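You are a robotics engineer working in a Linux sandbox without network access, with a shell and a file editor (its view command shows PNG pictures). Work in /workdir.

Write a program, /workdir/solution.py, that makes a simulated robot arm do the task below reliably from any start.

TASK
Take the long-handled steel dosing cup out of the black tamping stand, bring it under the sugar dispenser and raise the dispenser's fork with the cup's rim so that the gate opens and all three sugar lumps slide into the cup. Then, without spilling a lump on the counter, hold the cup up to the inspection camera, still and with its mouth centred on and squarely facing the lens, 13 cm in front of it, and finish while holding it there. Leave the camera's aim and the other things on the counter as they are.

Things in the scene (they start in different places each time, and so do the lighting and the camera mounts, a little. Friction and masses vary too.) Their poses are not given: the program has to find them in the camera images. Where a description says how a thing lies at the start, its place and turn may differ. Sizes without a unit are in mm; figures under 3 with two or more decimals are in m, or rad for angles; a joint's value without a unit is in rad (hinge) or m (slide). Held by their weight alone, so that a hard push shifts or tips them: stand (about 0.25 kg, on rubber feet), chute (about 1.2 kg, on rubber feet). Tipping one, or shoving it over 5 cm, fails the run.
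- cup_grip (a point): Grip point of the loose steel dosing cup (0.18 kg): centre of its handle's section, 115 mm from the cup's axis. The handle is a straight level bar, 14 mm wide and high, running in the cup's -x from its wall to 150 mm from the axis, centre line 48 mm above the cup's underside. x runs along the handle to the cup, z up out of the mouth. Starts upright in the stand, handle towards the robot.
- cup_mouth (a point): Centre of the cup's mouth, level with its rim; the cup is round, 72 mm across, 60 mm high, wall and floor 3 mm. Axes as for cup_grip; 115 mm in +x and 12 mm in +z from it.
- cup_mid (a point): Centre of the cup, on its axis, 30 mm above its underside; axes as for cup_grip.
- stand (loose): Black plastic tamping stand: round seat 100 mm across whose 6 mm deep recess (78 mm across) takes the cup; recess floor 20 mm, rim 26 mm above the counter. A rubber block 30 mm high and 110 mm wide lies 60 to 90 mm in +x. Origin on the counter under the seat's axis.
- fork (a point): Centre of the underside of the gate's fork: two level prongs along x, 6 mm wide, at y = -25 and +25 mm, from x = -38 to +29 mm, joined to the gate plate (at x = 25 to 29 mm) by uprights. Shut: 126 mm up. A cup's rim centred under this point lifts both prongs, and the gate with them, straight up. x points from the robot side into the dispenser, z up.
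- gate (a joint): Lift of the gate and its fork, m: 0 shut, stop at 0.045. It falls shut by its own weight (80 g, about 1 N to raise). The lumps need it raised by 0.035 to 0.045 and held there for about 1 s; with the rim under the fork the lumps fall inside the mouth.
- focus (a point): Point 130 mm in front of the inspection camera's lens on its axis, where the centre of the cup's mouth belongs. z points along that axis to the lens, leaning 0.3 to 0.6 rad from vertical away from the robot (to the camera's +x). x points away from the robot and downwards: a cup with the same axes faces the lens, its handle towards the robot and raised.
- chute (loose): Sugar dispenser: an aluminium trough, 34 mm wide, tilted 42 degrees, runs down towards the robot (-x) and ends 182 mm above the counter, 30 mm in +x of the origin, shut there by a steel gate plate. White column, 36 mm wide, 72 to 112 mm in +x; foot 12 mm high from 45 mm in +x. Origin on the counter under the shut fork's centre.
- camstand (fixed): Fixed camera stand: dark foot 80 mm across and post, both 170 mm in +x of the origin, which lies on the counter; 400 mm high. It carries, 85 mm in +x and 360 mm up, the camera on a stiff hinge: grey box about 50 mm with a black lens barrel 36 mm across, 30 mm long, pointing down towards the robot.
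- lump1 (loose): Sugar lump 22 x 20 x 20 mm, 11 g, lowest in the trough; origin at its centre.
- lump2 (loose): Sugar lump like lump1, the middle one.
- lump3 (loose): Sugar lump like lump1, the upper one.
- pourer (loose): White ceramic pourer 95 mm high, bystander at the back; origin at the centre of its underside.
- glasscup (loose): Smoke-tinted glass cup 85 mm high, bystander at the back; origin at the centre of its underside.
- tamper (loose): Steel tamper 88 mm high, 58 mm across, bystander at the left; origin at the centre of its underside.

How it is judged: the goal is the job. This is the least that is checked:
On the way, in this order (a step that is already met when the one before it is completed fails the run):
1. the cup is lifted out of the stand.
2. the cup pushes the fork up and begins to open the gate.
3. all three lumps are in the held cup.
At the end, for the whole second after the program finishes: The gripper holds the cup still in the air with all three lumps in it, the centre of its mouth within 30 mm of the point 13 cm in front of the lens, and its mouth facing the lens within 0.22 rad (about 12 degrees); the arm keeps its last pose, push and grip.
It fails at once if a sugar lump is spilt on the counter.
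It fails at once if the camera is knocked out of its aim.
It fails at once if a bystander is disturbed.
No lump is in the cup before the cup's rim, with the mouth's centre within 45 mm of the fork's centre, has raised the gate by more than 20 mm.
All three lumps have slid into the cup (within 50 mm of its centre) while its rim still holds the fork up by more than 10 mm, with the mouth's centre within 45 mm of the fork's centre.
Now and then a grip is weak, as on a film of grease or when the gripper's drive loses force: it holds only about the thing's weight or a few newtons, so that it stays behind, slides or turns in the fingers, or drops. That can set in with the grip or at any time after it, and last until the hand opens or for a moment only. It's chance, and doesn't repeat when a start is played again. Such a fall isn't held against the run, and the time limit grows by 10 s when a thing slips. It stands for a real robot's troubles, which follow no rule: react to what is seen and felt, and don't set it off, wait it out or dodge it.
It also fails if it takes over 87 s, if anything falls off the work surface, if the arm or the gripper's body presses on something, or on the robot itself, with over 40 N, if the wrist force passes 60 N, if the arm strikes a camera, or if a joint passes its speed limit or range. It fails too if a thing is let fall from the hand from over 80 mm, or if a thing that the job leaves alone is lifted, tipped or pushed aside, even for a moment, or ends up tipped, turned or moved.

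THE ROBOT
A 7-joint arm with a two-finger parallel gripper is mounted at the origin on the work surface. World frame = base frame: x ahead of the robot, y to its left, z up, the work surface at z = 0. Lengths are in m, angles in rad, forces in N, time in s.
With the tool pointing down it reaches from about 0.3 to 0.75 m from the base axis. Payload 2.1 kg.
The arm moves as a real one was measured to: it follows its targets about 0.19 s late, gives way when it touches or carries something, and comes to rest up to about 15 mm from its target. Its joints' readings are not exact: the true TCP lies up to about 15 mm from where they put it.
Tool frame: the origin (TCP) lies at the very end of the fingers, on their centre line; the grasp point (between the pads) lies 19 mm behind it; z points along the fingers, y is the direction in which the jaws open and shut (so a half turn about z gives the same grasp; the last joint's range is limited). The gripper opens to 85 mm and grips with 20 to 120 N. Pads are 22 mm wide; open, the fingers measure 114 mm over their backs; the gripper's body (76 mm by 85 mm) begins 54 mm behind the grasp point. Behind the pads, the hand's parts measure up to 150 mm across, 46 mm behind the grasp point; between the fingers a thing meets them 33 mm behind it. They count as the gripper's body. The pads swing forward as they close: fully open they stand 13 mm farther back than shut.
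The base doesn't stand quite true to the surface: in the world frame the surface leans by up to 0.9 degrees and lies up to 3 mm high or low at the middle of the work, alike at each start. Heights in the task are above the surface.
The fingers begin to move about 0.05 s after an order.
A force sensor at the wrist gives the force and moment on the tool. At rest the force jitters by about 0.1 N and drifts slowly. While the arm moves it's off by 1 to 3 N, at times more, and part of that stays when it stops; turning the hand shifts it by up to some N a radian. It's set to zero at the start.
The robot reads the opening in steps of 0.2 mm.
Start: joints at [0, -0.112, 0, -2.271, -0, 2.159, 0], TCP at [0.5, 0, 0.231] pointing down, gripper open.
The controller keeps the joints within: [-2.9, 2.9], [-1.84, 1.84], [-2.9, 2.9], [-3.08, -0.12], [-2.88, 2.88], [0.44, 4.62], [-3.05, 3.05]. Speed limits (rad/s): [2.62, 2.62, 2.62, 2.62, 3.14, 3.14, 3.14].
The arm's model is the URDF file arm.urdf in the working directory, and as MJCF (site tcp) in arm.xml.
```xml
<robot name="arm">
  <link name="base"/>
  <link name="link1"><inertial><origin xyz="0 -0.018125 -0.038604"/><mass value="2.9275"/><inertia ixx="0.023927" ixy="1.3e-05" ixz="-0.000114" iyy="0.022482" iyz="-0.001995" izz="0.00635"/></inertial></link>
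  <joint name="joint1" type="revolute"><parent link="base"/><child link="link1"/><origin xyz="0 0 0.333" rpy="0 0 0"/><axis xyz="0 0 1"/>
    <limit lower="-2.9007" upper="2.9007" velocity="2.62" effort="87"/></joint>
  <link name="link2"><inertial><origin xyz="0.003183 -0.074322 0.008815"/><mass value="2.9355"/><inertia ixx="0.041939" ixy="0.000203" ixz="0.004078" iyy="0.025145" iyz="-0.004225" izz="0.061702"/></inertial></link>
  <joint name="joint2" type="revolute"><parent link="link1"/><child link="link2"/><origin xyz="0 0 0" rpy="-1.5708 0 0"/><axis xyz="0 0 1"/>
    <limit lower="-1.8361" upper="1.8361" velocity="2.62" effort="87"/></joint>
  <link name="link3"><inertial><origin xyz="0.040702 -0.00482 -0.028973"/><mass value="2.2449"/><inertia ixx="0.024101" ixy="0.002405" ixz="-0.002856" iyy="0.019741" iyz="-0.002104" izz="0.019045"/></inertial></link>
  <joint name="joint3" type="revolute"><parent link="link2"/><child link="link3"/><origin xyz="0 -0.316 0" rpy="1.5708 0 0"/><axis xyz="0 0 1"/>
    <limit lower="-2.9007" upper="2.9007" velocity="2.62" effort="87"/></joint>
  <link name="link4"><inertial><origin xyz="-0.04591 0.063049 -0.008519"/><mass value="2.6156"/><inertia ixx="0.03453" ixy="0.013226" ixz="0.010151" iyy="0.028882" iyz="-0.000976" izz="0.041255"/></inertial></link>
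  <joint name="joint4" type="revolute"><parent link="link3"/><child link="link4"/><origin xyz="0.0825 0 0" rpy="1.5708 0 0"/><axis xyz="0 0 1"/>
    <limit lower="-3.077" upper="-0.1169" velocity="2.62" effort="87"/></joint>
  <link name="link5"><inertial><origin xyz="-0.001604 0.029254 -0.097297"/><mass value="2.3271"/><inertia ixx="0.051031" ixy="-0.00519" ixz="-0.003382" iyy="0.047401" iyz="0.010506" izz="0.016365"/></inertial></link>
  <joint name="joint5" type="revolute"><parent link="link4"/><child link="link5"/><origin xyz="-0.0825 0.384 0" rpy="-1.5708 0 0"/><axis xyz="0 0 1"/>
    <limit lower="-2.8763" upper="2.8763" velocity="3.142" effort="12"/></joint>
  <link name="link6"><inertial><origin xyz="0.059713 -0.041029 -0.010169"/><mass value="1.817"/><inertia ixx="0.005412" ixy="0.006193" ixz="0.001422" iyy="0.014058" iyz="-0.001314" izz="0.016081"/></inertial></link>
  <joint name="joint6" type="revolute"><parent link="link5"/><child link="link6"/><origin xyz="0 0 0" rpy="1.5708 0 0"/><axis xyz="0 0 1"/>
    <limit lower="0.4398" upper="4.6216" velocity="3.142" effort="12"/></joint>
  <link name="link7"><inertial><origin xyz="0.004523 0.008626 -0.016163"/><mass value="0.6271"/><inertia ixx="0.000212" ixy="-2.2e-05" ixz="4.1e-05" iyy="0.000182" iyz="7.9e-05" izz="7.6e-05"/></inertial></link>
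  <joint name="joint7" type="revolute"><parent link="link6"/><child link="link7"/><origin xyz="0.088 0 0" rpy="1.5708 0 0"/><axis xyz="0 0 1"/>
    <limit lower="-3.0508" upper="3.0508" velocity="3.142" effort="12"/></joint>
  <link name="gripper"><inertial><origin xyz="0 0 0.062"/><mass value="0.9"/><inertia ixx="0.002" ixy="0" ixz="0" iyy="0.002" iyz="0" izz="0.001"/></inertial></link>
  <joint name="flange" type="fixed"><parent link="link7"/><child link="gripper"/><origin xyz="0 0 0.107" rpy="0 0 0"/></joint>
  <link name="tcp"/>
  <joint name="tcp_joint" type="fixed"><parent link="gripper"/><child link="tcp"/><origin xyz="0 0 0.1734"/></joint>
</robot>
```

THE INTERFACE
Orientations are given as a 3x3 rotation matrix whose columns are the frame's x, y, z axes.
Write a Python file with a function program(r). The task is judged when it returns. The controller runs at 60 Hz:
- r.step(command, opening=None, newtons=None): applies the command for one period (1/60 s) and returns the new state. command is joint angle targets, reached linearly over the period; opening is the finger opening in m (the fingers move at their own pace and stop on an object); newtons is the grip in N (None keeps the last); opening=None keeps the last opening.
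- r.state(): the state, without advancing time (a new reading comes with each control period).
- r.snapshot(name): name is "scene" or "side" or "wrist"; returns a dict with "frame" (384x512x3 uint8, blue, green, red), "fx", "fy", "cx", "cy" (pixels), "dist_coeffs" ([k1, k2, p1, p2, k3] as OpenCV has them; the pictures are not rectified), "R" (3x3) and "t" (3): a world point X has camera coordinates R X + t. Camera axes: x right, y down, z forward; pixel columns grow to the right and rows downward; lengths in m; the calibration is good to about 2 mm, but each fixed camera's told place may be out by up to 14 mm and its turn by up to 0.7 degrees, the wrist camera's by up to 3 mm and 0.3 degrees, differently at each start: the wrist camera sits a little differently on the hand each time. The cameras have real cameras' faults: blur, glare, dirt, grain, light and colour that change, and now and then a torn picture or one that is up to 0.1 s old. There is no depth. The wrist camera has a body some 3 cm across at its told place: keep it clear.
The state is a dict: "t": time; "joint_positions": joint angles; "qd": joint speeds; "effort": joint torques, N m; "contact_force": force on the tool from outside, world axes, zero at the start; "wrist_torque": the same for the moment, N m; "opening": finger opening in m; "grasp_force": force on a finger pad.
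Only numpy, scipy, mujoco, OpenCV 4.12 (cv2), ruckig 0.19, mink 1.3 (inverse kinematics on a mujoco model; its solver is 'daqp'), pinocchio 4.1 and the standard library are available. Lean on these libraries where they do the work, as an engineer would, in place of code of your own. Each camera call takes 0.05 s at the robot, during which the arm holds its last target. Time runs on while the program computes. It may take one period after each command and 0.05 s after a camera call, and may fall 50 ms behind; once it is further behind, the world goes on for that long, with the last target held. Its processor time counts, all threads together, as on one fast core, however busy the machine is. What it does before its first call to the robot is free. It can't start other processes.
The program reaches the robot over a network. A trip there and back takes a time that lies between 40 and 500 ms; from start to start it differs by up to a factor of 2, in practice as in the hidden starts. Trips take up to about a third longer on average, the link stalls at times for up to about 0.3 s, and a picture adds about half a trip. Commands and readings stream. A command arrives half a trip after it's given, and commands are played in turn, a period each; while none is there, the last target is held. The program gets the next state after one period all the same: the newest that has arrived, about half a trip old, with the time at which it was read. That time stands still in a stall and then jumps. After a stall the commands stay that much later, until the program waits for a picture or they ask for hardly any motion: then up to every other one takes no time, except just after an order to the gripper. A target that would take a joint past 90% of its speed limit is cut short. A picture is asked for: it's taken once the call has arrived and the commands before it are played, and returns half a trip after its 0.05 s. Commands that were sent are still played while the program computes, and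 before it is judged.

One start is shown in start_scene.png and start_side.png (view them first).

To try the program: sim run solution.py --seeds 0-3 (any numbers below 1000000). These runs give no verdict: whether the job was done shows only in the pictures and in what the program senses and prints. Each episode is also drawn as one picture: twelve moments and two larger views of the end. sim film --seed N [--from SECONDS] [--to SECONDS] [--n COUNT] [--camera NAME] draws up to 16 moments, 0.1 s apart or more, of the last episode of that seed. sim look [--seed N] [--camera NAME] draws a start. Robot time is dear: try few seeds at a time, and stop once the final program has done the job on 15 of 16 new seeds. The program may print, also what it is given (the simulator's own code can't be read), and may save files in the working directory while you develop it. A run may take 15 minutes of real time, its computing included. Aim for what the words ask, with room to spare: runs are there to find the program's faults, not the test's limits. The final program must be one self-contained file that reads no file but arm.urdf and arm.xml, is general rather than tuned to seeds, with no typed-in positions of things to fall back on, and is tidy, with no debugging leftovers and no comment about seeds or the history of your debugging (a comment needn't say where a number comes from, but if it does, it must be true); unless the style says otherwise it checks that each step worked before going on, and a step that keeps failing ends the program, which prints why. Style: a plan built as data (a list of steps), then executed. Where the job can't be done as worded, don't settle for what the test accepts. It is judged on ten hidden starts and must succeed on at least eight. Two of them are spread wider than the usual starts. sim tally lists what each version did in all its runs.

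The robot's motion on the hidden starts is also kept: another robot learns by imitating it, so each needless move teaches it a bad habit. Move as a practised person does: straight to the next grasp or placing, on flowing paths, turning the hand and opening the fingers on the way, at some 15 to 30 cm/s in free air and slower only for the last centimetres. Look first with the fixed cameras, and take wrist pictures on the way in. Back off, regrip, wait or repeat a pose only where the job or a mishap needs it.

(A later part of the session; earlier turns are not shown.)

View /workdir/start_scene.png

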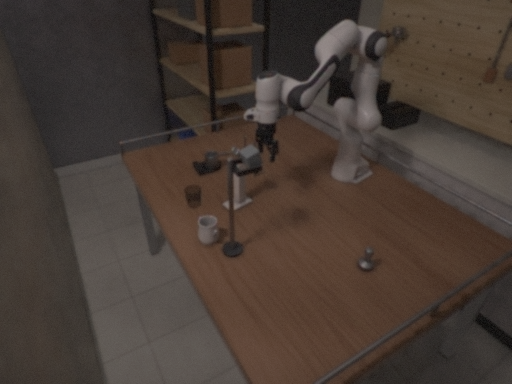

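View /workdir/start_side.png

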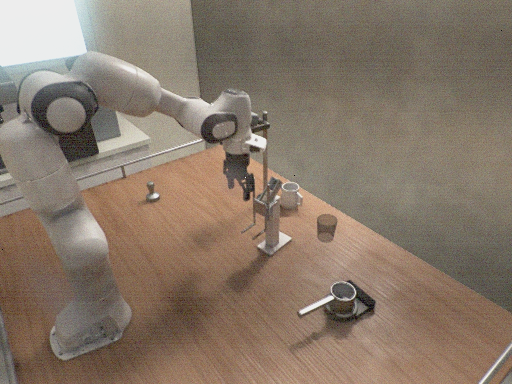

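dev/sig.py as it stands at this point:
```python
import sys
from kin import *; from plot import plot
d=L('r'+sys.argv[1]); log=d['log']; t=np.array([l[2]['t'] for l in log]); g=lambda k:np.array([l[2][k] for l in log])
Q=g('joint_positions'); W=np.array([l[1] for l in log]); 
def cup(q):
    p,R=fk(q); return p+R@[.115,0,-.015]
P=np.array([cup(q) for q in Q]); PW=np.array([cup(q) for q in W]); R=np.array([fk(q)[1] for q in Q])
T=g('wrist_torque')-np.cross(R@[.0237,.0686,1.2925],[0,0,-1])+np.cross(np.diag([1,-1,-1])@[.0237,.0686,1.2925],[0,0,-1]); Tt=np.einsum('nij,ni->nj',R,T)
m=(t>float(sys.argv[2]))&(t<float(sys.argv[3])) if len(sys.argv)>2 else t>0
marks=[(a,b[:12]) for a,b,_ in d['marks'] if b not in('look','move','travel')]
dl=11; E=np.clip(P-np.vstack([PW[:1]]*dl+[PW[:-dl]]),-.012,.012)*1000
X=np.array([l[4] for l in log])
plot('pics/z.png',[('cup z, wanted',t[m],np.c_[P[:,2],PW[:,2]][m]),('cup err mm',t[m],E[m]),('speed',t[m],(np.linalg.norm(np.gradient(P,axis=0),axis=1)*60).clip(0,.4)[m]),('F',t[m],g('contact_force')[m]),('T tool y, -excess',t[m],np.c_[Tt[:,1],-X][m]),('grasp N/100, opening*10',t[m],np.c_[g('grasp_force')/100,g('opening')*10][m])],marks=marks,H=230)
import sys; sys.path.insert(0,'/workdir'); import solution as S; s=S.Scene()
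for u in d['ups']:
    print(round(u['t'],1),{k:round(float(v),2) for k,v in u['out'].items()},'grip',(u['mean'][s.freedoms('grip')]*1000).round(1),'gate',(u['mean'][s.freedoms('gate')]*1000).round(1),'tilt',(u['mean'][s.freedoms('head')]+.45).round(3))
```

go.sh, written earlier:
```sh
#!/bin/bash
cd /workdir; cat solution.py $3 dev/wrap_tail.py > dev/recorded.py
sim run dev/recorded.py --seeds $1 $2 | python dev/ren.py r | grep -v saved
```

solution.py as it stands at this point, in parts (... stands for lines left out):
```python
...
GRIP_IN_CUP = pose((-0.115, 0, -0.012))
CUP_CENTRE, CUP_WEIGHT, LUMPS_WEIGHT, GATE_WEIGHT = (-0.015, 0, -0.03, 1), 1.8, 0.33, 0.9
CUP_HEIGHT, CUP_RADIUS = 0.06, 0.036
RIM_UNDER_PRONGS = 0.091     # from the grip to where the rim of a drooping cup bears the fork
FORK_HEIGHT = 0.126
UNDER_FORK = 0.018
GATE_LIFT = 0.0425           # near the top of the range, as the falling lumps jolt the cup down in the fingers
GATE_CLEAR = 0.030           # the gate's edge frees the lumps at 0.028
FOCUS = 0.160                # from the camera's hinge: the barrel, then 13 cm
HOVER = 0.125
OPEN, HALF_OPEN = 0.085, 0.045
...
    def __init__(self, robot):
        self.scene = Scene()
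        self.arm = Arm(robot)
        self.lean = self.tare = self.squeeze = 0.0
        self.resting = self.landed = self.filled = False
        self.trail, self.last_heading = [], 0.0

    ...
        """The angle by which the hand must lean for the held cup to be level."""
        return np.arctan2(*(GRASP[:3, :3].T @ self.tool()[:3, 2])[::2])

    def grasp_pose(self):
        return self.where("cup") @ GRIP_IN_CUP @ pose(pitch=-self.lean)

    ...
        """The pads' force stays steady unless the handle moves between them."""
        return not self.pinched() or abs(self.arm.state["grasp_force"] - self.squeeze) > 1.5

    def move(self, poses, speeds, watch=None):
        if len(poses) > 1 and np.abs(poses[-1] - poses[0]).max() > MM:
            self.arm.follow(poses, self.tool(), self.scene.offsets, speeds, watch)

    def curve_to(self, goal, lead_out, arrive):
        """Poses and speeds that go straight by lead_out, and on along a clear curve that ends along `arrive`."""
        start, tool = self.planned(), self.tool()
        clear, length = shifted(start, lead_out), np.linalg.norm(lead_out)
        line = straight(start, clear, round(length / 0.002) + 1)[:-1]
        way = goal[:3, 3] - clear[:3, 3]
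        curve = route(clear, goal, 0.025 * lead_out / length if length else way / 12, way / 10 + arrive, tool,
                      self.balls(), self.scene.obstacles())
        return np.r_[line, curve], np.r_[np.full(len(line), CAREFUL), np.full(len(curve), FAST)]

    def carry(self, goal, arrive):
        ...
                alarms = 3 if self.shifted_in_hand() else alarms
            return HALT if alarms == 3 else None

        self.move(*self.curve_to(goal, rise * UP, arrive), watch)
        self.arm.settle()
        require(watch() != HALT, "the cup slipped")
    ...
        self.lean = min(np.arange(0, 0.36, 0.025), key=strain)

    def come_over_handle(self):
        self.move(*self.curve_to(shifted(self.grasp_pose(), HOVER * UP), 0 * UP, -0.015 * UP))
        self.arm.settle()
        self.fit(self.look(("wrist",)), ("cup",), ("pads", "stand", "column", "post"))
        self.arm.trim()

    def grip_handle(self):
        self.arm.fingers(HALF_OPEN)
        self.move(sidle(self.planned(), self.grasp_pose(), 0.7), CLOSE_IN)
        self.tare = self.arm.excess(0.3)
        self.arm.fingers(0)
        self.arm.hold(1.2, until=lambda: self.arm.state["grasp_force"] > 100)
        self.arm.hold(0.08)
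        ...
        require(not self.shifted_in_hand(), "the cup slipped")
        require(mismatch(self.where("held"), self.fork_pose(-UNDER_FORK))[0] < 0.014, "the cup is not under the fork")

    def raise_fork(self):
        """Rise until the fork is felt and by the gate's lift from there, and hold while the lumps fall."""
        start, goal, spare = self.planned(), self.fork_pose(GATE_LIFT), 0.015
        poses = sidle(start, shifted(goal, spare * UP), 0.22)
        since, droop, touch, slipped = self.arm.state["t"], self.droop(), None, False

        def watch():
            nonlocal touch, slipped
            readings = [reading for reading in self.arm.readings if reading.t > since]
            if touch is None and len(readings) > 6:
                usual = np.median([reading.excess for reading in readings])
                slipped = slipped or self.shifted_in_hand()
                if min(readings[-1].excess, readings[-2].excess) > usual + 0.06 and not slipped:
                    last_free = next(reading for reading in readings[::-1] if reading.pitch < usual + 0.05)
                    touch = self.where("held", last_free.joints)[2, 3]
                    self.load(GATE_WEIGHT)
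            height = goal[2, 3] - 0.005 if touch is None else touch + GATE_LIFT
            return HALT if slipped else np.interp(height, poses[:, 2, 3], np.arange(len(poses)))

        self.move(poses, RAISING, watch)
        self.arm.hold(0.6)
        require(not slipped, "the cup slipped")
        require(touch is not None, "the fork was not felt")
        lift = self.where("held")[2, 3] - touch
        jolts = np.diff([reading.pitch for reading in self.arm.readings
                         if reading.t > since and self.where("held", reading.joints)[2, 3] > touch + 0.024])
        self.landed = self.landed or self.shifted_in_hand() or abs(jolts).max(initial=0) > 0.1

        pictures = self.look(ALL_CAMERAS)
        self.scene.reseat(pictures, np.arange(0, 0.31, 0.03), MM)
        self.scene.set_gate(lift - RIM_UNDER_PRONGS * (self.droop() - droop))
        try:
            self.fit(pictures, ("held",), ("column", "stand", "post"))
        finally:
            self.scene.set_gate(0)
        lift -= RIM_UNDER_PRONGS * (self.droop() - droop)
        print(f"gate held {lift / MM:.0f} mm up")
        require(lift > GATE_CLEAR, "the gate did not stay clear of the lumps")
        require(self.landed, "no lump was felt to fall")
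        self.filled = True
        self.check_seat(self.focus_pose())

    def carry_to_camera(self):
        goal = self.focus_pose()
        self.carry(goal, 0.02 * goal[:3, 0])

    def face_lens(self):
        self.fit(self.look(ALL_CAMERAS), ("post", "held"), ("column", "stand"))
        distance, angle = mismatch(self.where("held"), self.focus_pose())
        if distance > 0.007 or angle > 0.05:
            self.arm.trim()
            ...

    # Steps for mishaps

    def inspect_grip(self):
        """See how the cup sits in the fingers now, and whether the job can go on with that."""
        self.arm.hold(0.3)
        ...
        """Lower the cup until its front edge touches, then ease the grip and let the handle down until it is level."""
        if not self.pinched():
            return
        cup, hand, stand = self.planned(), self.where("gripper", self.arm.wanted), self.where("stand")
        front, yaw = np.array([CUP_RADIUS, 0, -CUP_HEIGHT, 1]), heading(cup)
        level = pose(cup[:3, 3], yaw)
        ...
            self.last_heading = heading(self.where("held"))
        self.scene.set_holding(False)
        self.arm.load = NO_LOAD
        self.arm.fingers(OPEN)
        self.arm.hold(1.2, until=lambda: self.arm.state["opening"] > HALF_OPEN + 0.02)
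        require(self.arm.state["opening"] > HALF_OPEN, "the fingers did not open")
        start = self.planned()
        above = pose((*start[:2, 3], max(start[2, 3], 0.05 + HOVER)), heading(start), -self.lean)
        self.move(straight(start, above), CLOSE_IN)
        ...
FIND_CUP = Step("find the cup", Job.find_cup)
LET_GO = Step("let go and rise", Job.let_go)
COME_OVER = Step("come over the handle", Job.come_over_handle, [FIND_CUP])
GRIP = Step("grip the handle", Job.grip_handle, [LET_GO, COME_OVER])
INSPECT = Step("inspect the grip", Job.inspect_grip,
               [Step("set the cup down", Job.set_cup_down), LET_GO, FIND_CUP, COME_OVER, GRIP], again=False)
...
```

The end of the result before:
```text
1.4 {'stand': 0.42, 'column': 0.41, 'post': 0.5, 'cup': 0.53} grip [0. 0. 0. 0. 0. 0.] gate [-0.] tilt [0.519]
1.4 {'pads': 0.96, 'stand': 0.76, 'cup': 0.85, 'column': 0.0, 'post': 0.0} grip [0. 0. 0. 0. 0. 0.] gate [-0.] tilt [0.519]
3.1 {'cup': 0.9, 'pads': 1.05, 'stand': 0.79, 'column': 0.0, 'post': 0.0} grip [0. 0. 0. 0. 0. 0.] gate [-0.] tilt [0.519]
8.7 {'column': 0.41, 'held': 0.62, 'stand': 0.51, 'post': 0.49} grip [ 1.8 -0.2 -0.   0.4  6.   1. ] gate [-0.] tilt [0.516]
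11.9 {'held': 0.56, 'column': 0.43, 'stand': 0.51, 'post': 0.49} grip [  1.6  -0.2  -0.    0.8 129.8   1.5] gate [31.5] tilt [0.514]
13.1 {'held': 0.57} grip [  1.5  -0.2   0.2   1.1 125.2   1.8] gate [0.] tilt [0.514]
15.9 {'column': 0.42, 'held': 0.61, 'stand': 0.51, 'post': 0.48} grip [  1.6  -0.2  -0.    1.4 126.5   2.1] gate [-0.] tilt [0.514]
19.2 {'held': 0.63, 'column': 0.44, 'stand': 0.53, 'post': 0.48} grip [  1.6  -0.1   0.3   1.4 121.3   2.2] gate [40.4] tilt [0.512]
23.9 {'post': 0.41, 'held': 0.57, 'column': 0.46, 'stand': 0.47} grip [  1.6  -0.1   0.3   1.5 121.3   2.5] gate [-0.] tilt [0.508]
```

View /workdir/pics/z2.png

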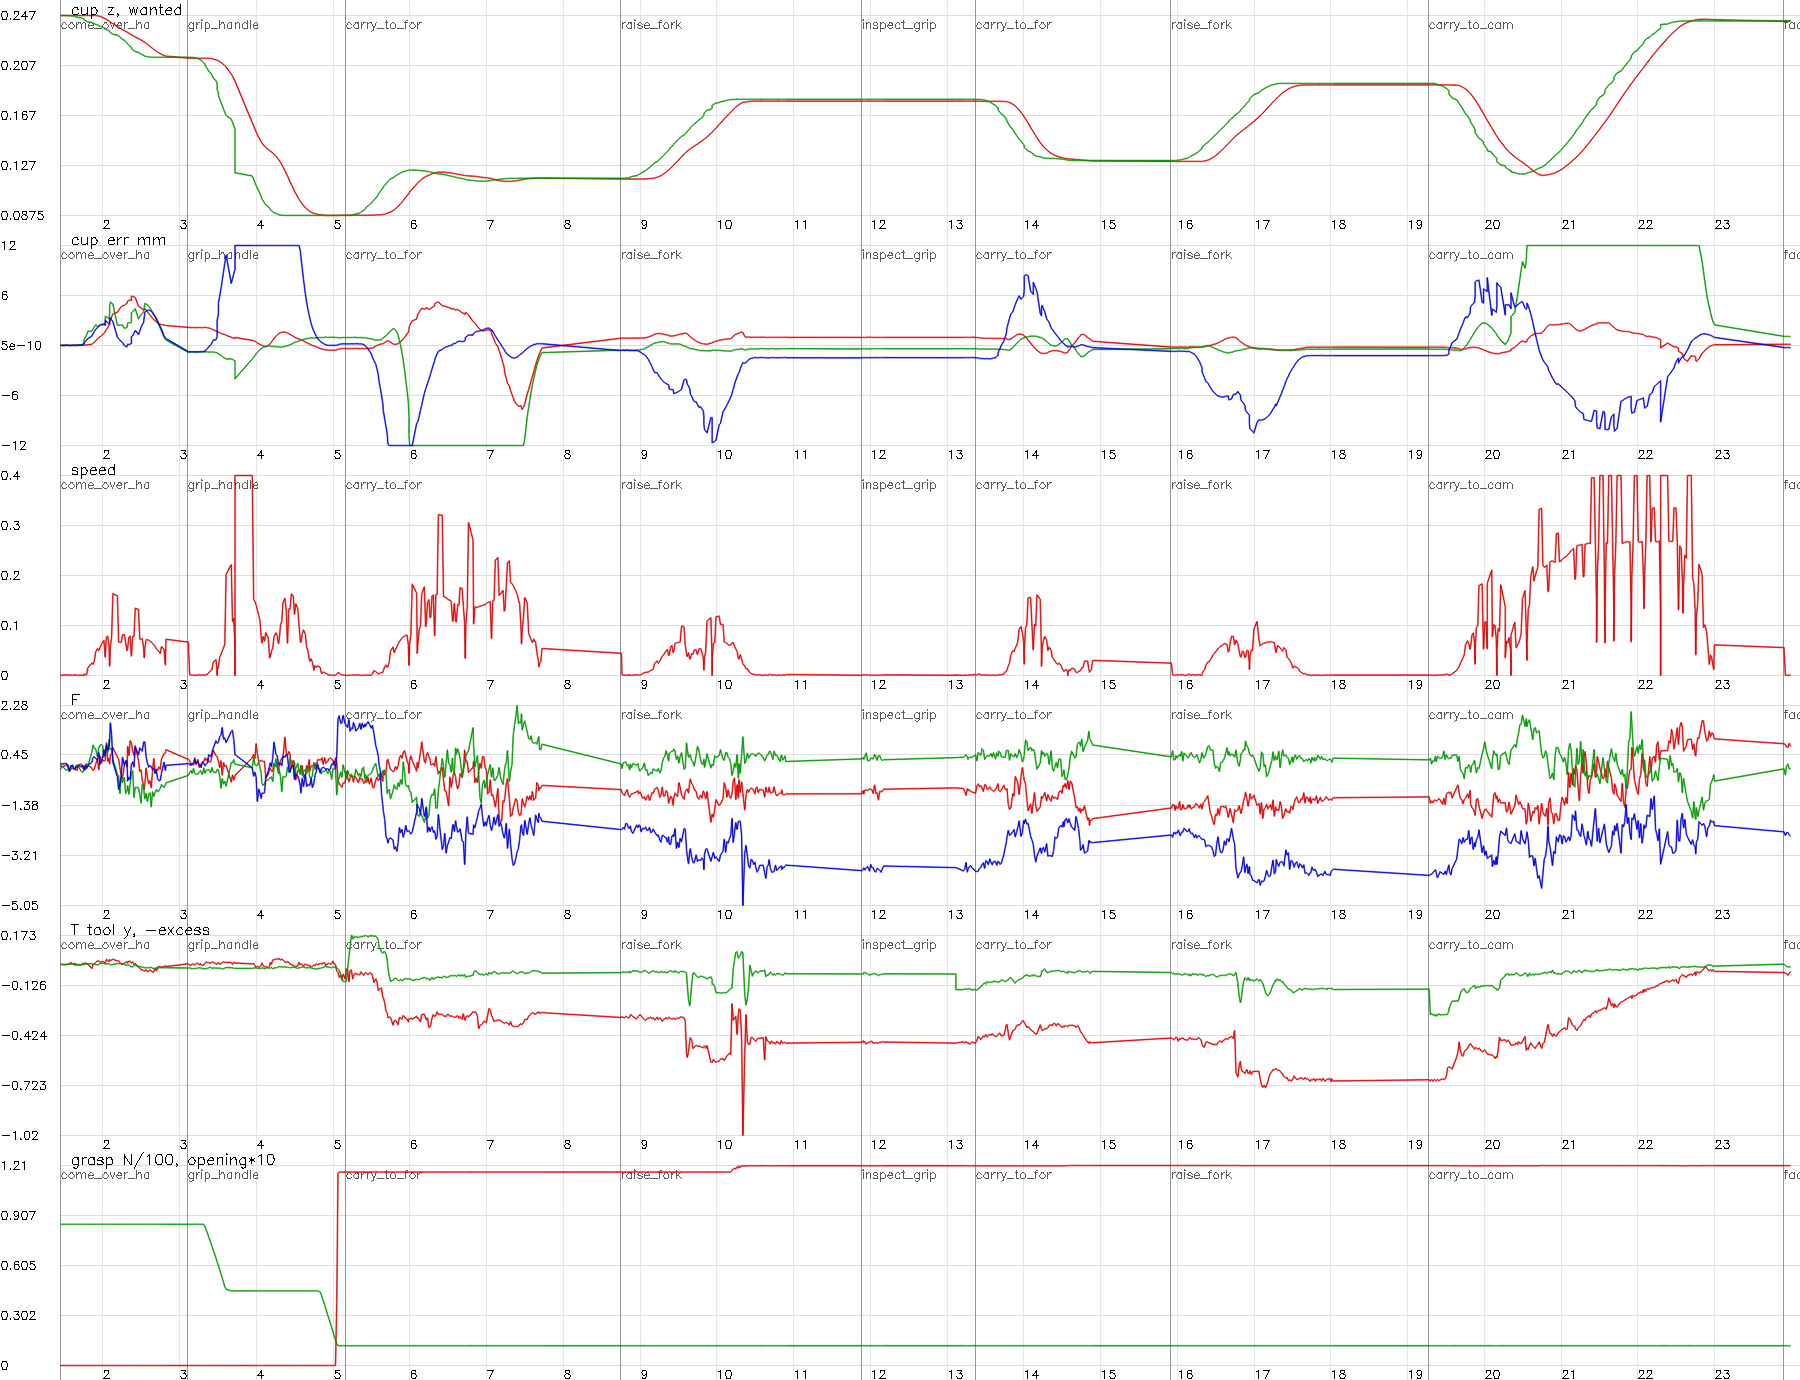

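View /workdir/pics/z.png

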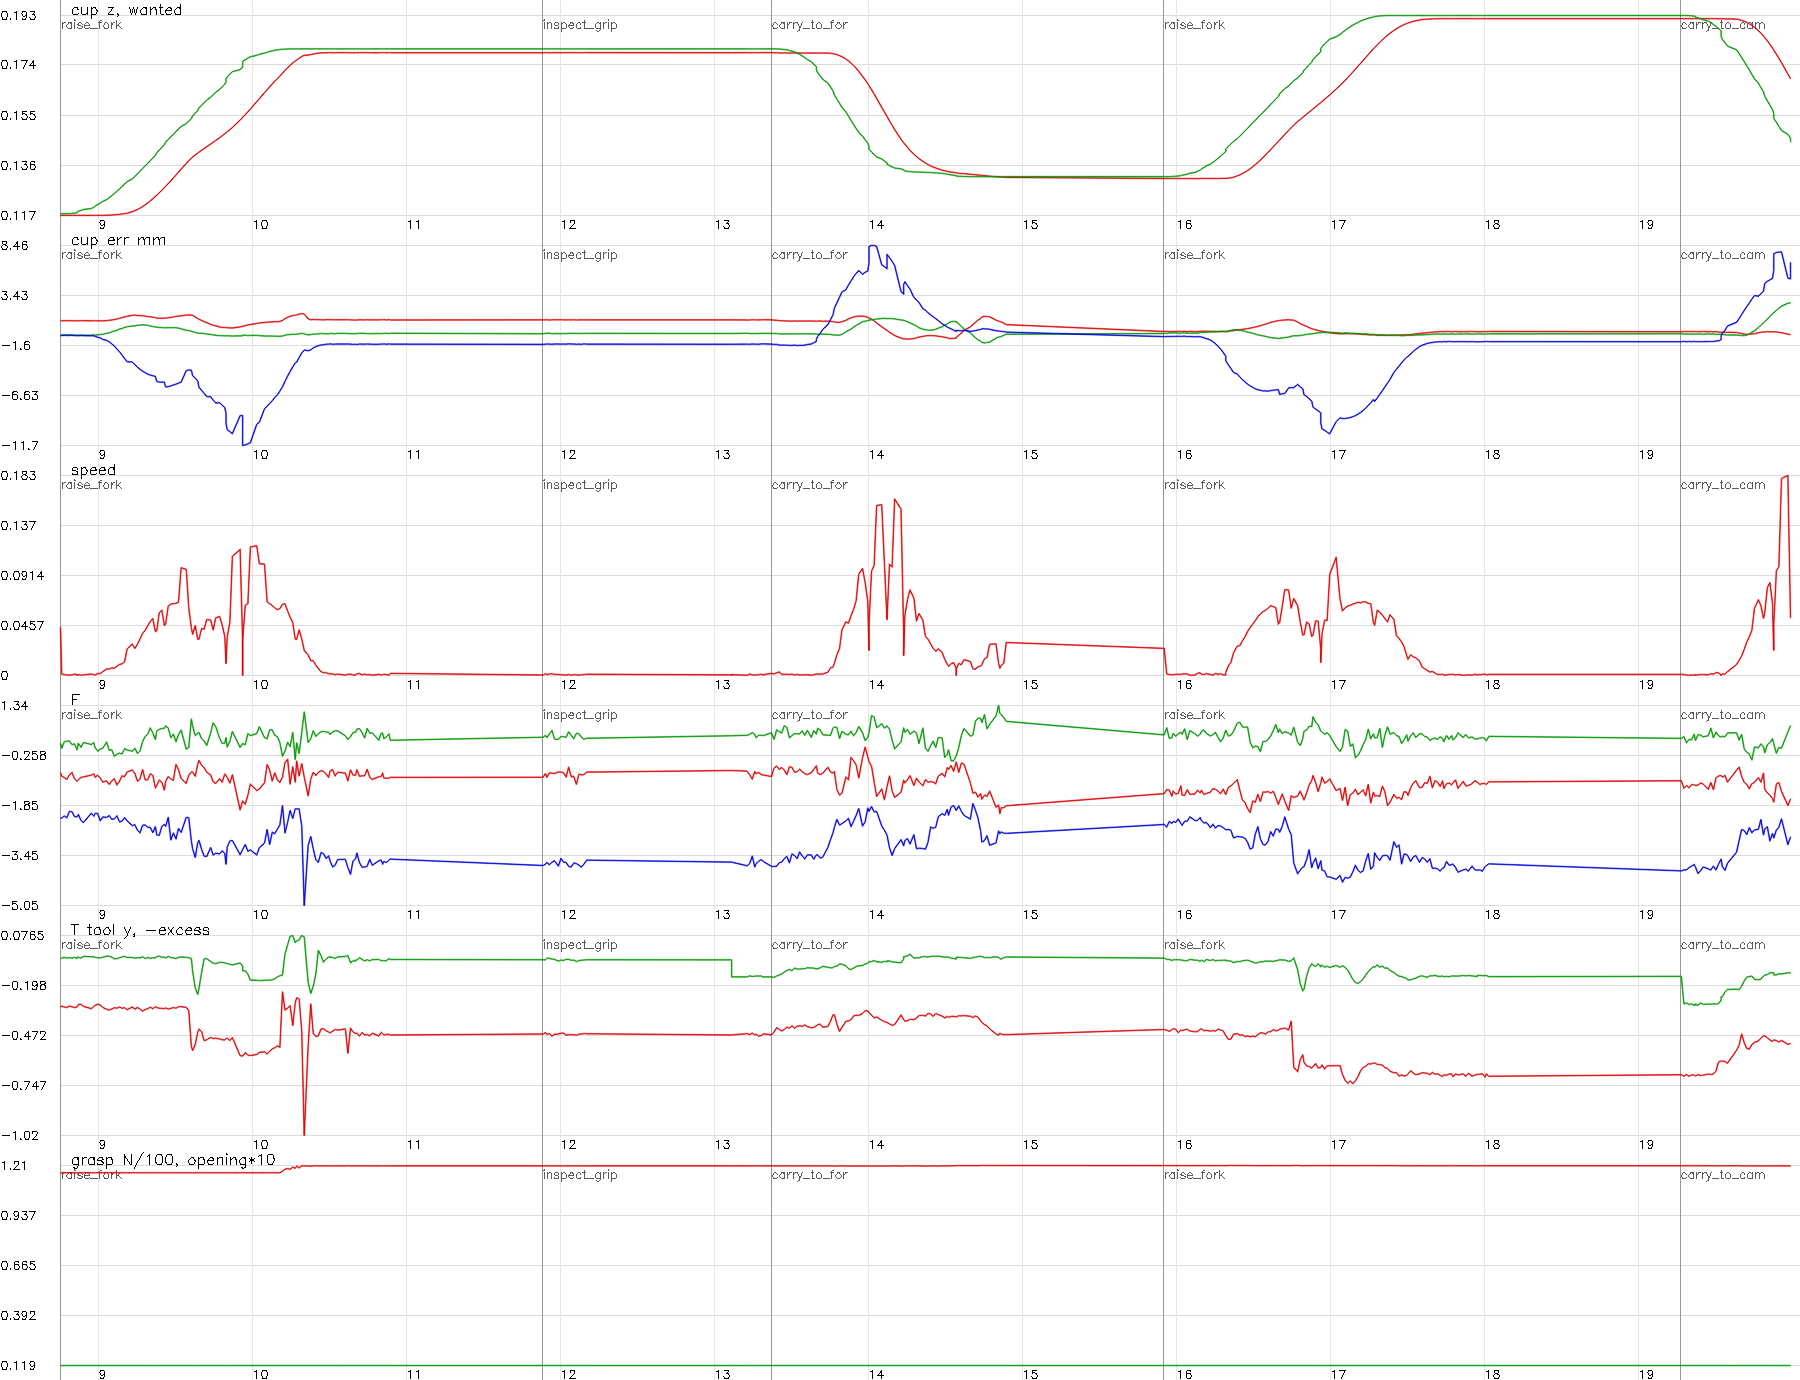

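```bash
cd /workdir && python - <<'E'
s=open('solution.py').read()
def rep(a,b,n=1):
    global s
    assert s.count(a)==n,(a,s.count(a)); s=s.replace(a,b)
rep('''RIM_UNDER_PRONGS = 0.091     # from the grip to where the rim of a drooping cup bears the fork
FORK_HEIGHT = 0.126
UNDER_FORK = 0.018
GATE_LIFT = 0.0425           # near the top of the range, as the falling lumps jolt the cup down in the fingers
GATE_CLEAR = 0.030           # the gate's edge frees the lumps at 0.028
''','''PRONG_BEARING = 0.024        # how far before and behind the cup's axis the prongs cross its rim
FORK_HEIGHT = 0.126
UNDER_FORK = 0.018
GATE_LIFT, GATE_OPEN = 0.042, 0.035
JOLT = 0.0065                # the cup sinks about this far in the fingers as the lumps set off
''')
rep('''        self.lean = self.tare = self.squeeze = 0.0
''','''        self.lean = self.tare = self.squeeze = self.touch = 0.0
''')
rep('''    def grasp_pose(self):''','''    def rim_height(self, joints=None):
        """Height of the held cup's rim where it bears the prongs."""
        cup = self.where("held", joints)
        return cup[2, 3] + PRONG_BEARING * abs(cup[2, 0])

    def grasp_pose(self):''')
rep('''    def curve_to(self, goal, lead_out, arrive):
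        """Poses and speeds that go straight by lead_out, and on along a clear curve that ends along `arrive`."""
        start, tool = self.planned(), self.tool()
        clear, length = shifted(start, lead_out), np.linalg.norm(lead_out)
        line = straight(start, clear, round(length / 0.002) + 1)[:-1]
        way = goal[:3, 3] - clear[:3, 3]
        curve = route(clear, goal, 0.025 * lead_out / length if length else way / 12, way / 10 + arrive, tool,
                      self.balls(), self.scene.obstacles())
''','''    def curve_to(self, goal, arrive, rise=0.0):
        """Poses and speeds that go straight up or down by `rise`, then on a clear curve that ends along `arrive`."""
        start, tool = self.planned(), self.tool()
        clear = shifted(start, rise * UP)
        line = straight(start, clear, round(abs(rise) / 0.002) + 1)[:-1]
        way = goal[:3, 3] - clear[:3, 3]
        leave = 0.05 * UP if rise > 0 else -0.025 * UP if rise < 0 else way / 12
        curve = route(clear, goal, leave, way / 10 + arrive, tool, self.balls(), self.scene.obstacles())
''')
rep("self.curve_to(goal, rise * UP, arrive)","self.curve_to(goal, arrive, rise)")
rep("HOVER * UP), 0 * UP, -0.015 * UP))","HOVER * UP), -0.015 * UP))")
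rep('''    def grip_handle(self):
        self.arm.fingers(HALF_OPEN)
        self.move(sidle(self.planned(), self.grasp_pose(), 0.7), CLOSE_IN)
        self.tare = self.arm.excess(0.3)
''','''    def reach_handle(self):
        self.arm.fingers(HALF_OPEN)
        self.move(sidle(self.planned(), self.grasp_pose(), 0.7), CLOSE_IN)
        require(np.linalg.norm(self.arm.state["contact_force"]) < 12, "the fingers ran into something")

    def grip_handle(self):
        self.tare = self.arm.excess(0.3)
''')
a=s.index("    def raise_fork(self):"); b=s.index("    def carry_to_camera(self):")
s=s[:a]+'''    def raise_fork(self):
        """Rise until the fork is felt, and by the gate's lift from there."""
        lift = GATE_LIFT if self.landed else GATE_LIFT + JOLT
        poses = sidle(self.planned(), self.fork_pose(lift + 0.015), 0.2)
        since, slipped, self.touch = self.arm.state["t"], False, None

        def watch():
            nonlocal slipped
            readings = [reading for reading in self.arm.readings if reading.t > since]
            if self.touch is None and len(readings) > 6:
                usual = np.median([reading.excess for reading in readings])
                slipped = slipped or self.shifted_in_hand()
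                if min(readings[-1].excess, readings[-2].excess) > usual + 0.06 and not slipped:
                    last_free = next(reading for reading in readings[::-1] if reading.pitch < usual + 0.05)
                    self.touch = self.rim_height(last_free.joints)
                    self.load(GATE_WEIGHT)
            height = poses[-1, 2, 3] - 0.025 if self.touch is None else self.touch + lift
            return HALT if slipped else np.interp(height, poses[:, 2, 3], np.arange(len(poses)))

        self.move(poses, RAISING, watch)
        self.arm.settle()
        require(not slipped, "the cup slipped")
        require(self.touch is not None, "the fork was not felt")

    def catch_lumps(self):
        """Hold the gate open while the lumps fall, and meanwhile see how far they have jolted the cup."""
        self.arm.hold(0.2)
        self.feel_for_lumps()
        pictures = self.look(ALL_CAMERAS)
        self.scene.reseat(pictures, np.arange(0, 0.31, 0.03), MM)
        self.scene.set_gate(self.rim_height() - self.touch)
        try:
            self.fit(pictures, ("held",), ("column", "stand", "post"))
        finally:
            self.scene.set_gate(0)
        self.check_seat(self.fork_pose(GATE_LIFT))
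        if self.rim_height() - self.touch < GATE_OPEN - MM:
            self.load(GATE_WEIGHT)
            self.move(straight(self.planned(), self.fork_pose(self.touch + GATE_LIFT - self.fork_pose(0)[2, 3])), RAISING)
            self.arm.hold(1.2)
            self.feel_for_lumps()
            require(not self.shifted_in_hand(), "the cup slipped")
        lift = self.rim_height() - self.touch
        require(lift > GATE_OPEN - MM, "the gate did not stay open")
        require(self.landed, "no lump was felt to fall")
        self.filled = True
        print(f"gate held {lift / MM:.0f} mm up")

'''+s[b:]
rep('''    def move(self, poses, speeds, watch=None):''','''    def feel_for_lumps(self):
        """Falling lumps show as jolts in the wrist while the gate is high enough to let them by."""
        pitches = [reading.pitch for reading in list(self.arm.readings)[-90:]
                   if self.rim_height(reading.joints) > self.touch + 0.024]
        self.landed = self.landed or self.shifted_in_hand() or abs(np.diff(pitches)).max(initial=0) > 0.1

    def move(self, poses, speeds, watch=None):''')
rep('''    def inspect_grip(self):''','''    def loosen_grip(self):
        require(self.pinched(), "the fingers missed the handle")
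        self.open_fingers(HALF_OPEN)

    def inspect_grip(self):''')
rep('''        self.arm.fingers(OPEN)
        self.arm.hold(1.2, until=lambda: self.arm.state["opening"] > HALF_OPEN + 0.02)
        require(self.arm.state["opening"] > HALF_OPEN, "the fingers did not open")
''','''        self.open_fingers(OPEN)
''')
rep('''    def curve_to(self''','''    def open_fingers(self, opening):
        self.arm.fingers(opening)
        self.arm.hold(1.5, until=lambda: self.arm.state["opening"] > 0.75 * opening)
        require(self.arm.state["opening"] > 0.75 * opening, "the fingers did not open")

    def curve_to(self''')
rep('''        cup, hand, stand = self.planned(), self.where("gripper", self.arm.wanted), self.where("stand")''','''        cup, stand = self.planned(), self.where("stand")''')
a=s.index('GRIP = Step("grip the handle"'); b=s.index("TRIES = 4")
s=s[:a]+'''START_OVER = [LET_GO, FIND_CUP, COME_OVER]
REACH = Step("reach down to the handle", Job.reach_handle, START_OVER)
LOOSEN = Step("loosen the grip", Job.loosen_grip, [*START_OVER, REACH], again=False)
GRIP = Step("grip the handle", Job.grip_handle, [LOOSEN])
SET_DOWN = Step("set the cup down", Job.set_cup_down)
INSPECT = Step("inspect the grip", Job.inspect_grip, [SET_DOWN, *START_OVER, REACH, GRIP], again=False)
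TO_FORK = Step("carry the cup under the fork", Job.carry_to_fork, [INSPECT])
RAISE = Step("raise the fork", Job.raise_fork, [INSPECT, TO_FORK])
TO_CAMERA = Step("carry the cup to the camera", Job.carry_to_camera, [INSPECT])

PLAN = [
    Step("find the things", Job.find_things),
    COME_OVER,
    REACH,
    GRIP,
    TO_FORK,
    RAISE,
    Step("catch the lumps", Job.catch_lumps, [INSPECT, TO_FORK, RAISE]),
    TO_CAMERA,
    Step("face the lens", Job.face_lens, [INSPECT, TO_CAMERA]),
]
'''+s[b:]
open('solution.py','w').write(s)
E
export OMP_NUM_THREADS=1 OPENBLAS_NUM_THREADS=1; dev/go.sh 0-2 ""; for s in 0 1 2; do python dev/sig.py $s; cp pics/z.png pics/z$s.png; done
```

```text
seed 0: ran (15.7 s, 0.97 s of it while the program computed)
  peaks (forces smoothed over 0.04 s; joint_speed as a share of its limit): {'wrist_N': 3.3, 'joint_speed': 0.41}
  printed:
    gate held 38 mm up
    holding the cup 5 mm and 0.01 rad from the camera's focus, as seen
    end t 14.2833
seed 1: ran (15.79 s, 1.02 s of it while the program computed)
  peaks (forces smoothed over 0.04 s; joint_speed as a share of its limit): {'wrist_N': 3.3, 'joint_speed': 0.33}
  printed:
    gate held 38 mm up
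    holding the cup 3 mm and 0.00 rad from the camera's focus, as seen
    end t 14.375
seed 2: ran (16.37 s, 0.8 s of it while the program computed)
  peaks (forces smoothed over 0.04 s; joint_speed as a share of its limit): {'wrist_N': 3.6, 'joint_speed': 0.4}
  printed:
    gate held 38 mm up
    holding the cup 2 mm and 0.00 rad from the camera's focus, as seen
    end t 14.9583
seed 0 drawn, picture: /workdir/pics/film_29_0.png
seed 1 drawn, picture: /workdir/pics/film_29_1.png
seed 2 drawn, picture: /workdir/pics/film_29_2.png
3 run
1.3 {'stand': 0.57, 'column': 0.47, 'post': 0.51, 'cup': 0.57} grip [0. 0. 0. 0. 0. 0.] gate [-0.] tilt [0.465]
1.3 {'pads': 1.06, 'stand': 0.74, 'cup': 0.0, 'column': 0.78, 'post': 0.0} grip [0. 0. 0. 0. 0. 0.] gate [0.] tilt [0.462]
3.1 {'cup': 0.93, 'pads': 1.08, 'stand': 0.81, 'column': 0.0, 'post': 0.0} grip [0. 0. 0. 0. 0. 0.] gate [0.] tilt [0.462]
7.9 {'column': 0.42, 'held': 0.69, 'stand': 0.58, 'post': 0.46} grip [ 0.1 -0.2 -1.   0.3 -1.3  1. ] gate [0.] tilt [0.475]
10.6 {'held': 0.63, 'column': 0.42, 'stand': 0.59, 'post': 0.44} grip [  0.   -0.2  -0.5   0.8 101.3   1.8] gate [40.5] tilt [0.478]
14.2 {'post': 0.48, 'held': 0.56, 'column': 0.46, 'stand': 0.61} grip [-0.1 -0.2  0.   0.6 93.9  2. ] gate [0.] tilt [0.478]
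1.3 {'stand': 0.48, 'column': 0.48, 'post': 0.5, 'cup': 0.68} grip [0. 0. 0. 0. 0. 0.] gate [-0.] tilt [0.53]
1.3 {'pads': 1.02, 'stand': 0.72, 'cup': 0.87, 'column': 0.0, 'post': 0.0} grip [0. 0. 0. 0. 0. 0.] gate [0.] tilt [0.531]
2.6 {'cup': 0.96, 'pads': 1.0, 'stand': 0.74, 'column': 0.0, 'post': 0.0} grip [0. 0. 0. 0. 0. 0.] gate [-0.] tilt [0.531]
7.3 {'column': 0.42, 'held': 0.63, 'stand': 0.5, 'post': 0.5} grip [ 1.1 -0.3  0.6  0.4  3.5  2.2] gate [0.] tilt [0.549]
10.0 {'held': 0.6, 'column': 0.42, 'stand': 0.66, 'post': 0.48} grip [  1.1  -0.2   0.8   0.9 101.4   3.6] gate [36.5] tilt [0.557]
14.3 {'post': 0.5, 'held': 0.58, 'column': 0.47, 'stand': 0.56} grip [  1.2  -0.3   0.5   1.2 102.8   3.9] gate [0.] tilt [0.558]
1.1 {'stand': 0.5, 'column': 0.48, 'post': 0.47, 'cup': 0.61} grip [0. 0. 0. 0. 0. 0.] gate [-0.] tilt [0.324]
1.1 {'pads': 0.96, 'stand': 0.11, 'cup': 0.0, 'column': 0.54, 'post': 0.0} grip [0. 0. 0. 0. 0. 0.] gate [0.] tilt [0.318]
3.3 {'cup': 0.95, 'pads': 1.0, 'stand': 0.72, 'column': 0.0, 'post': 0.0} grip [0. 0. 0. 0. 0. 0.] gate [0.] tilt [0.317]
8.7 {'column': 0.47, 'held': 0.65, 'stand': 0.6, 'post': 0.47} grip [ 0.1 -0.3  0.  -0.1 -6.3  2.8] gate [0.] tilt [0.314]
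11.4 {'held': 0.65, 'column': 0.47, 'stand': 0.61, 'post': 0.47} grip [ 0.2 -0.3 -0.  -0.1 93.9  3.5] gate [39.3] tilt [0.313]
14.9 {'post': 0.48, 'held': 0.54, 'column': 0.32, 'stand': 0.62} grip [ 0.3 -0.3 -0.  -0.4 93.   3.1] gate [-0.] tilt [0.312]
```

View /workdir/pics/film_29_0.png

View /workdir/pics/z0.png

```bash
cd /workdir && sim film --help; sim look --help; sim run --help
```

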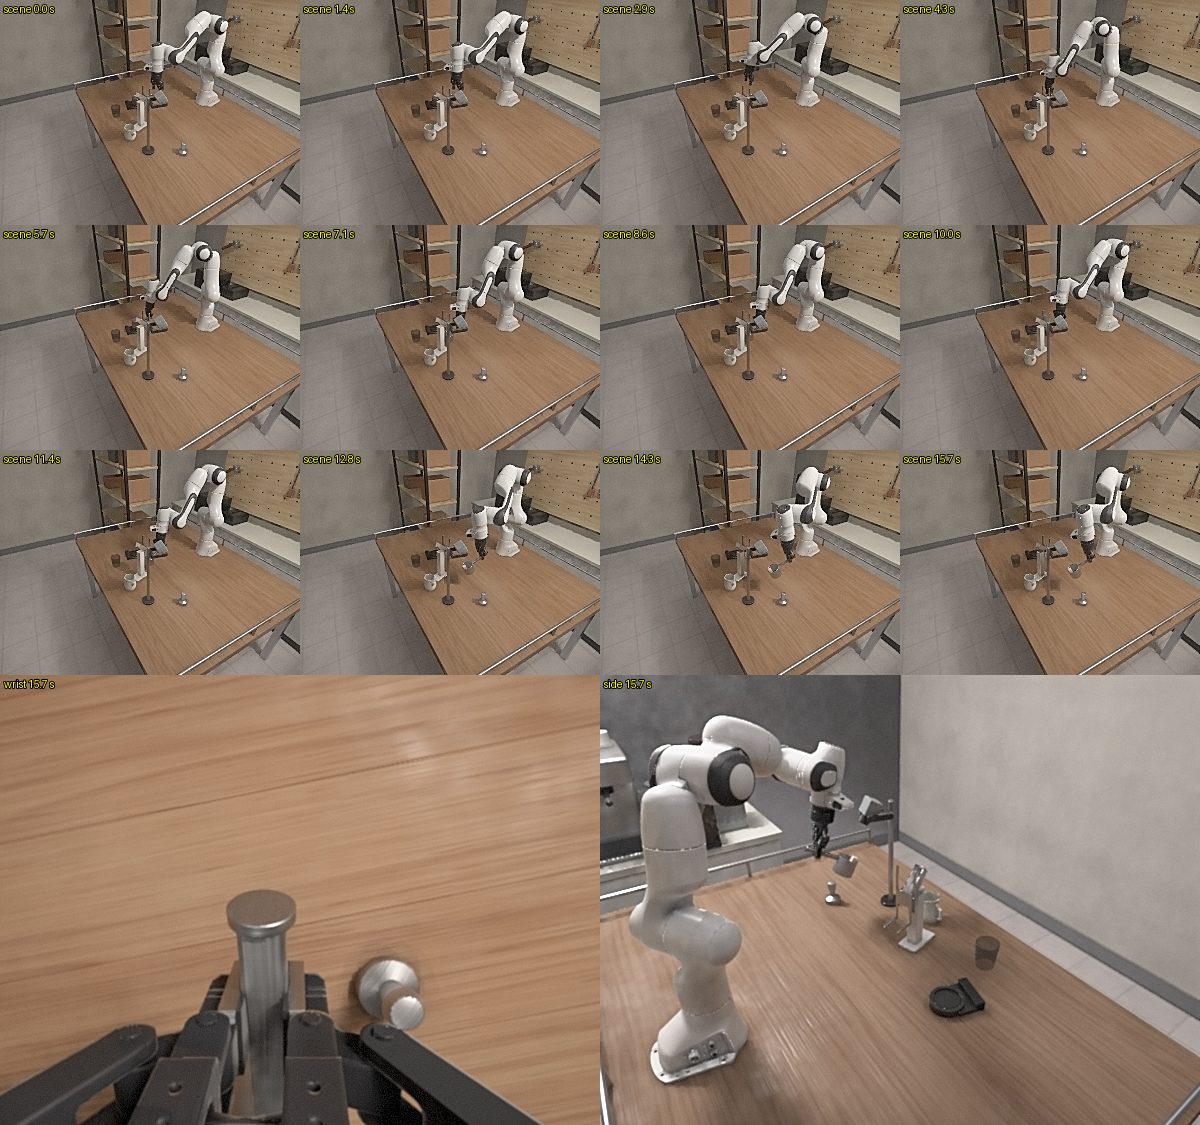

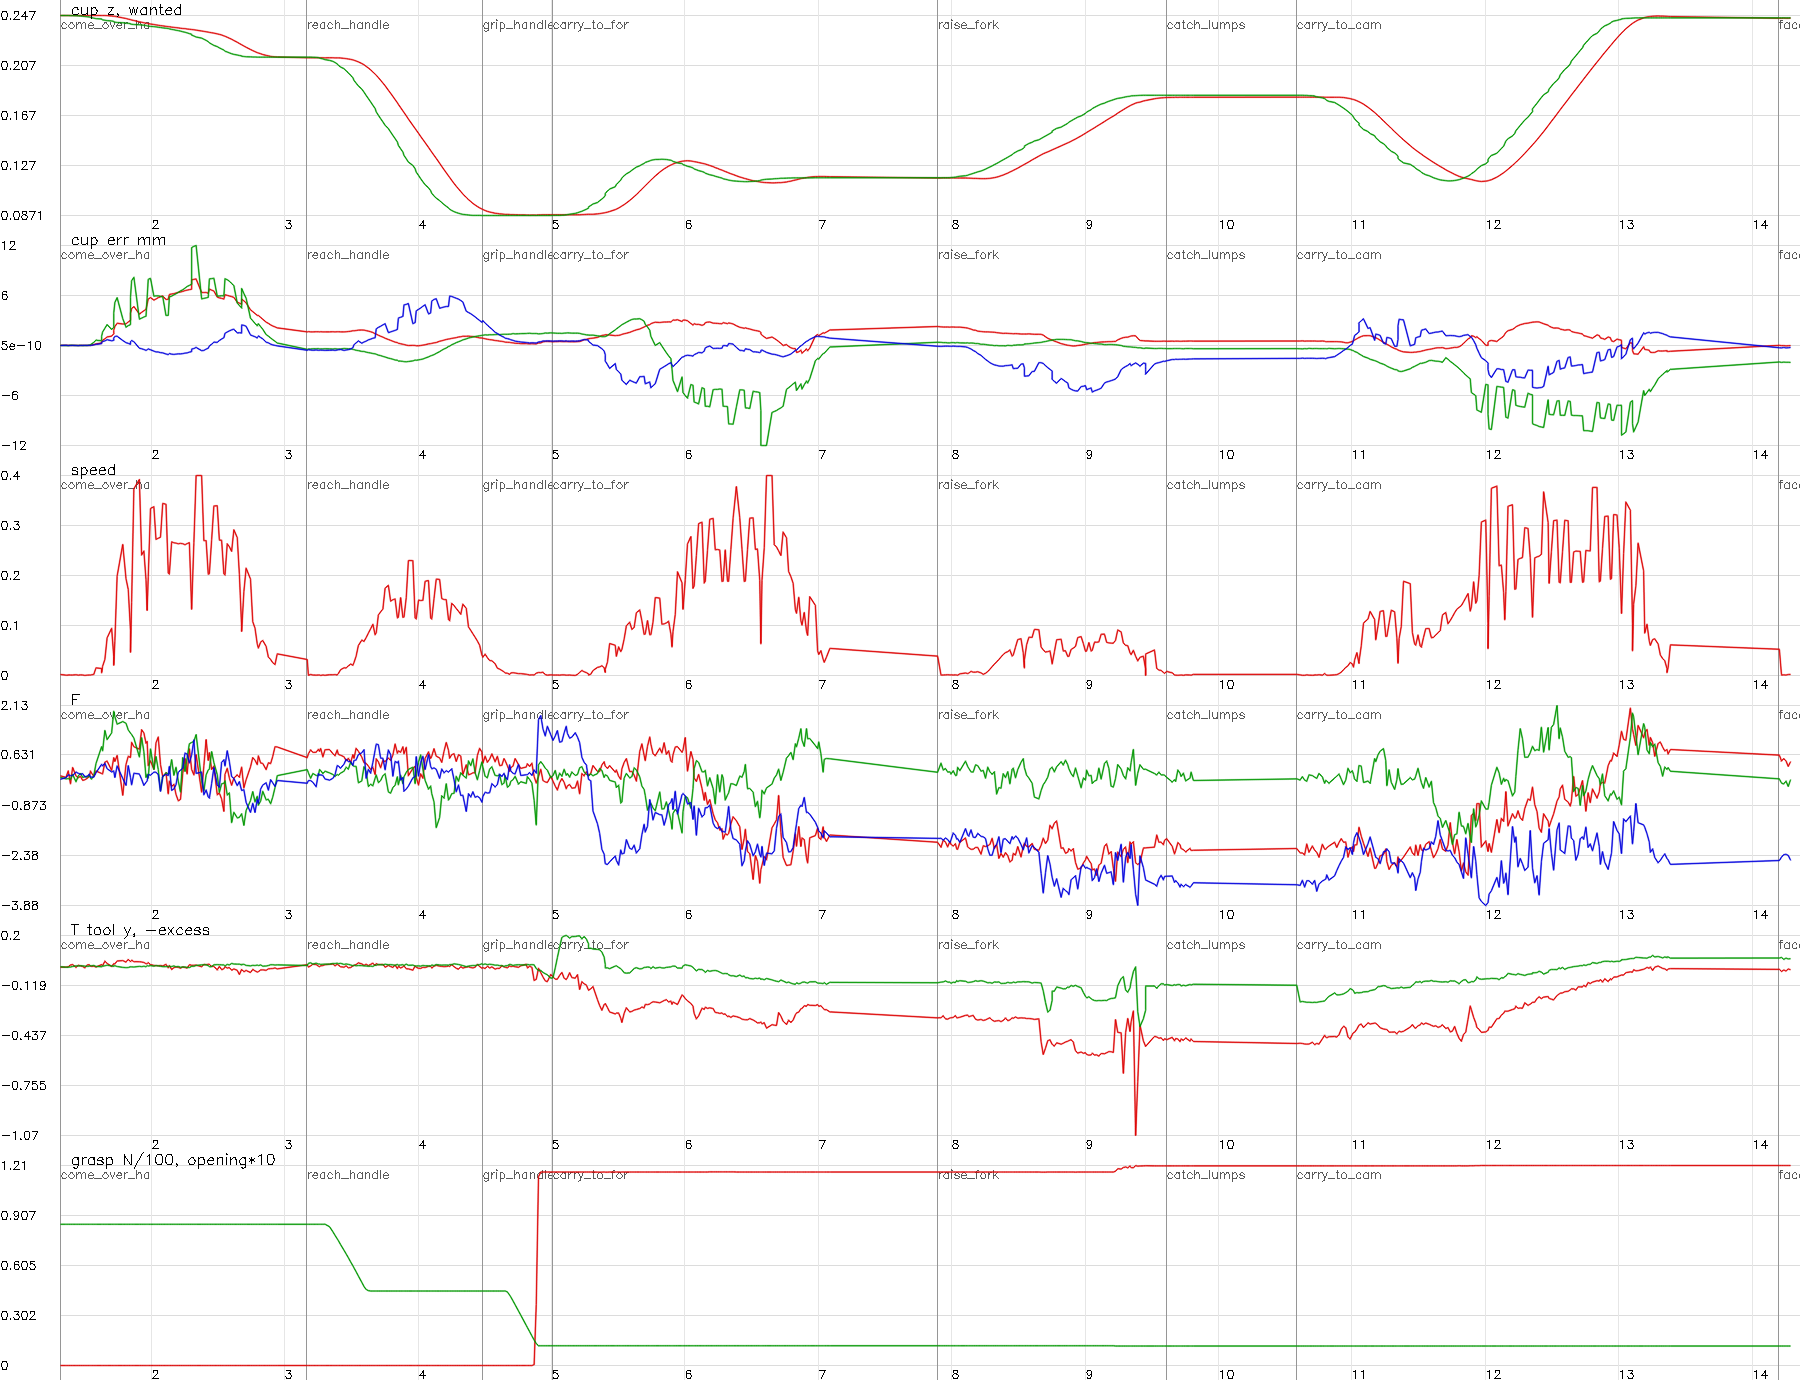

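```text
usage: sim film [-h] [--seed SEED] [--from START] [--to STOP] [--n N]
                [--camera CAMERA]

options:
  -h, --help       show this help message and exit
  --seed SEED
  --from START
  --to STOP
  --n N
  --camera CAMERA
usage: sim look [-h] [--seed SEED] [--camera CAMERA]

options:
  -h, --help       show this help message and exit
  --seed SEED
  --camera CAMERA
usage: sim run [-h] [--seeds SEEDS] [--film] program

positional arguments:
  program

options:
  -h, --help     show this help message and exit
  --seeds SEEDS
  --film
```

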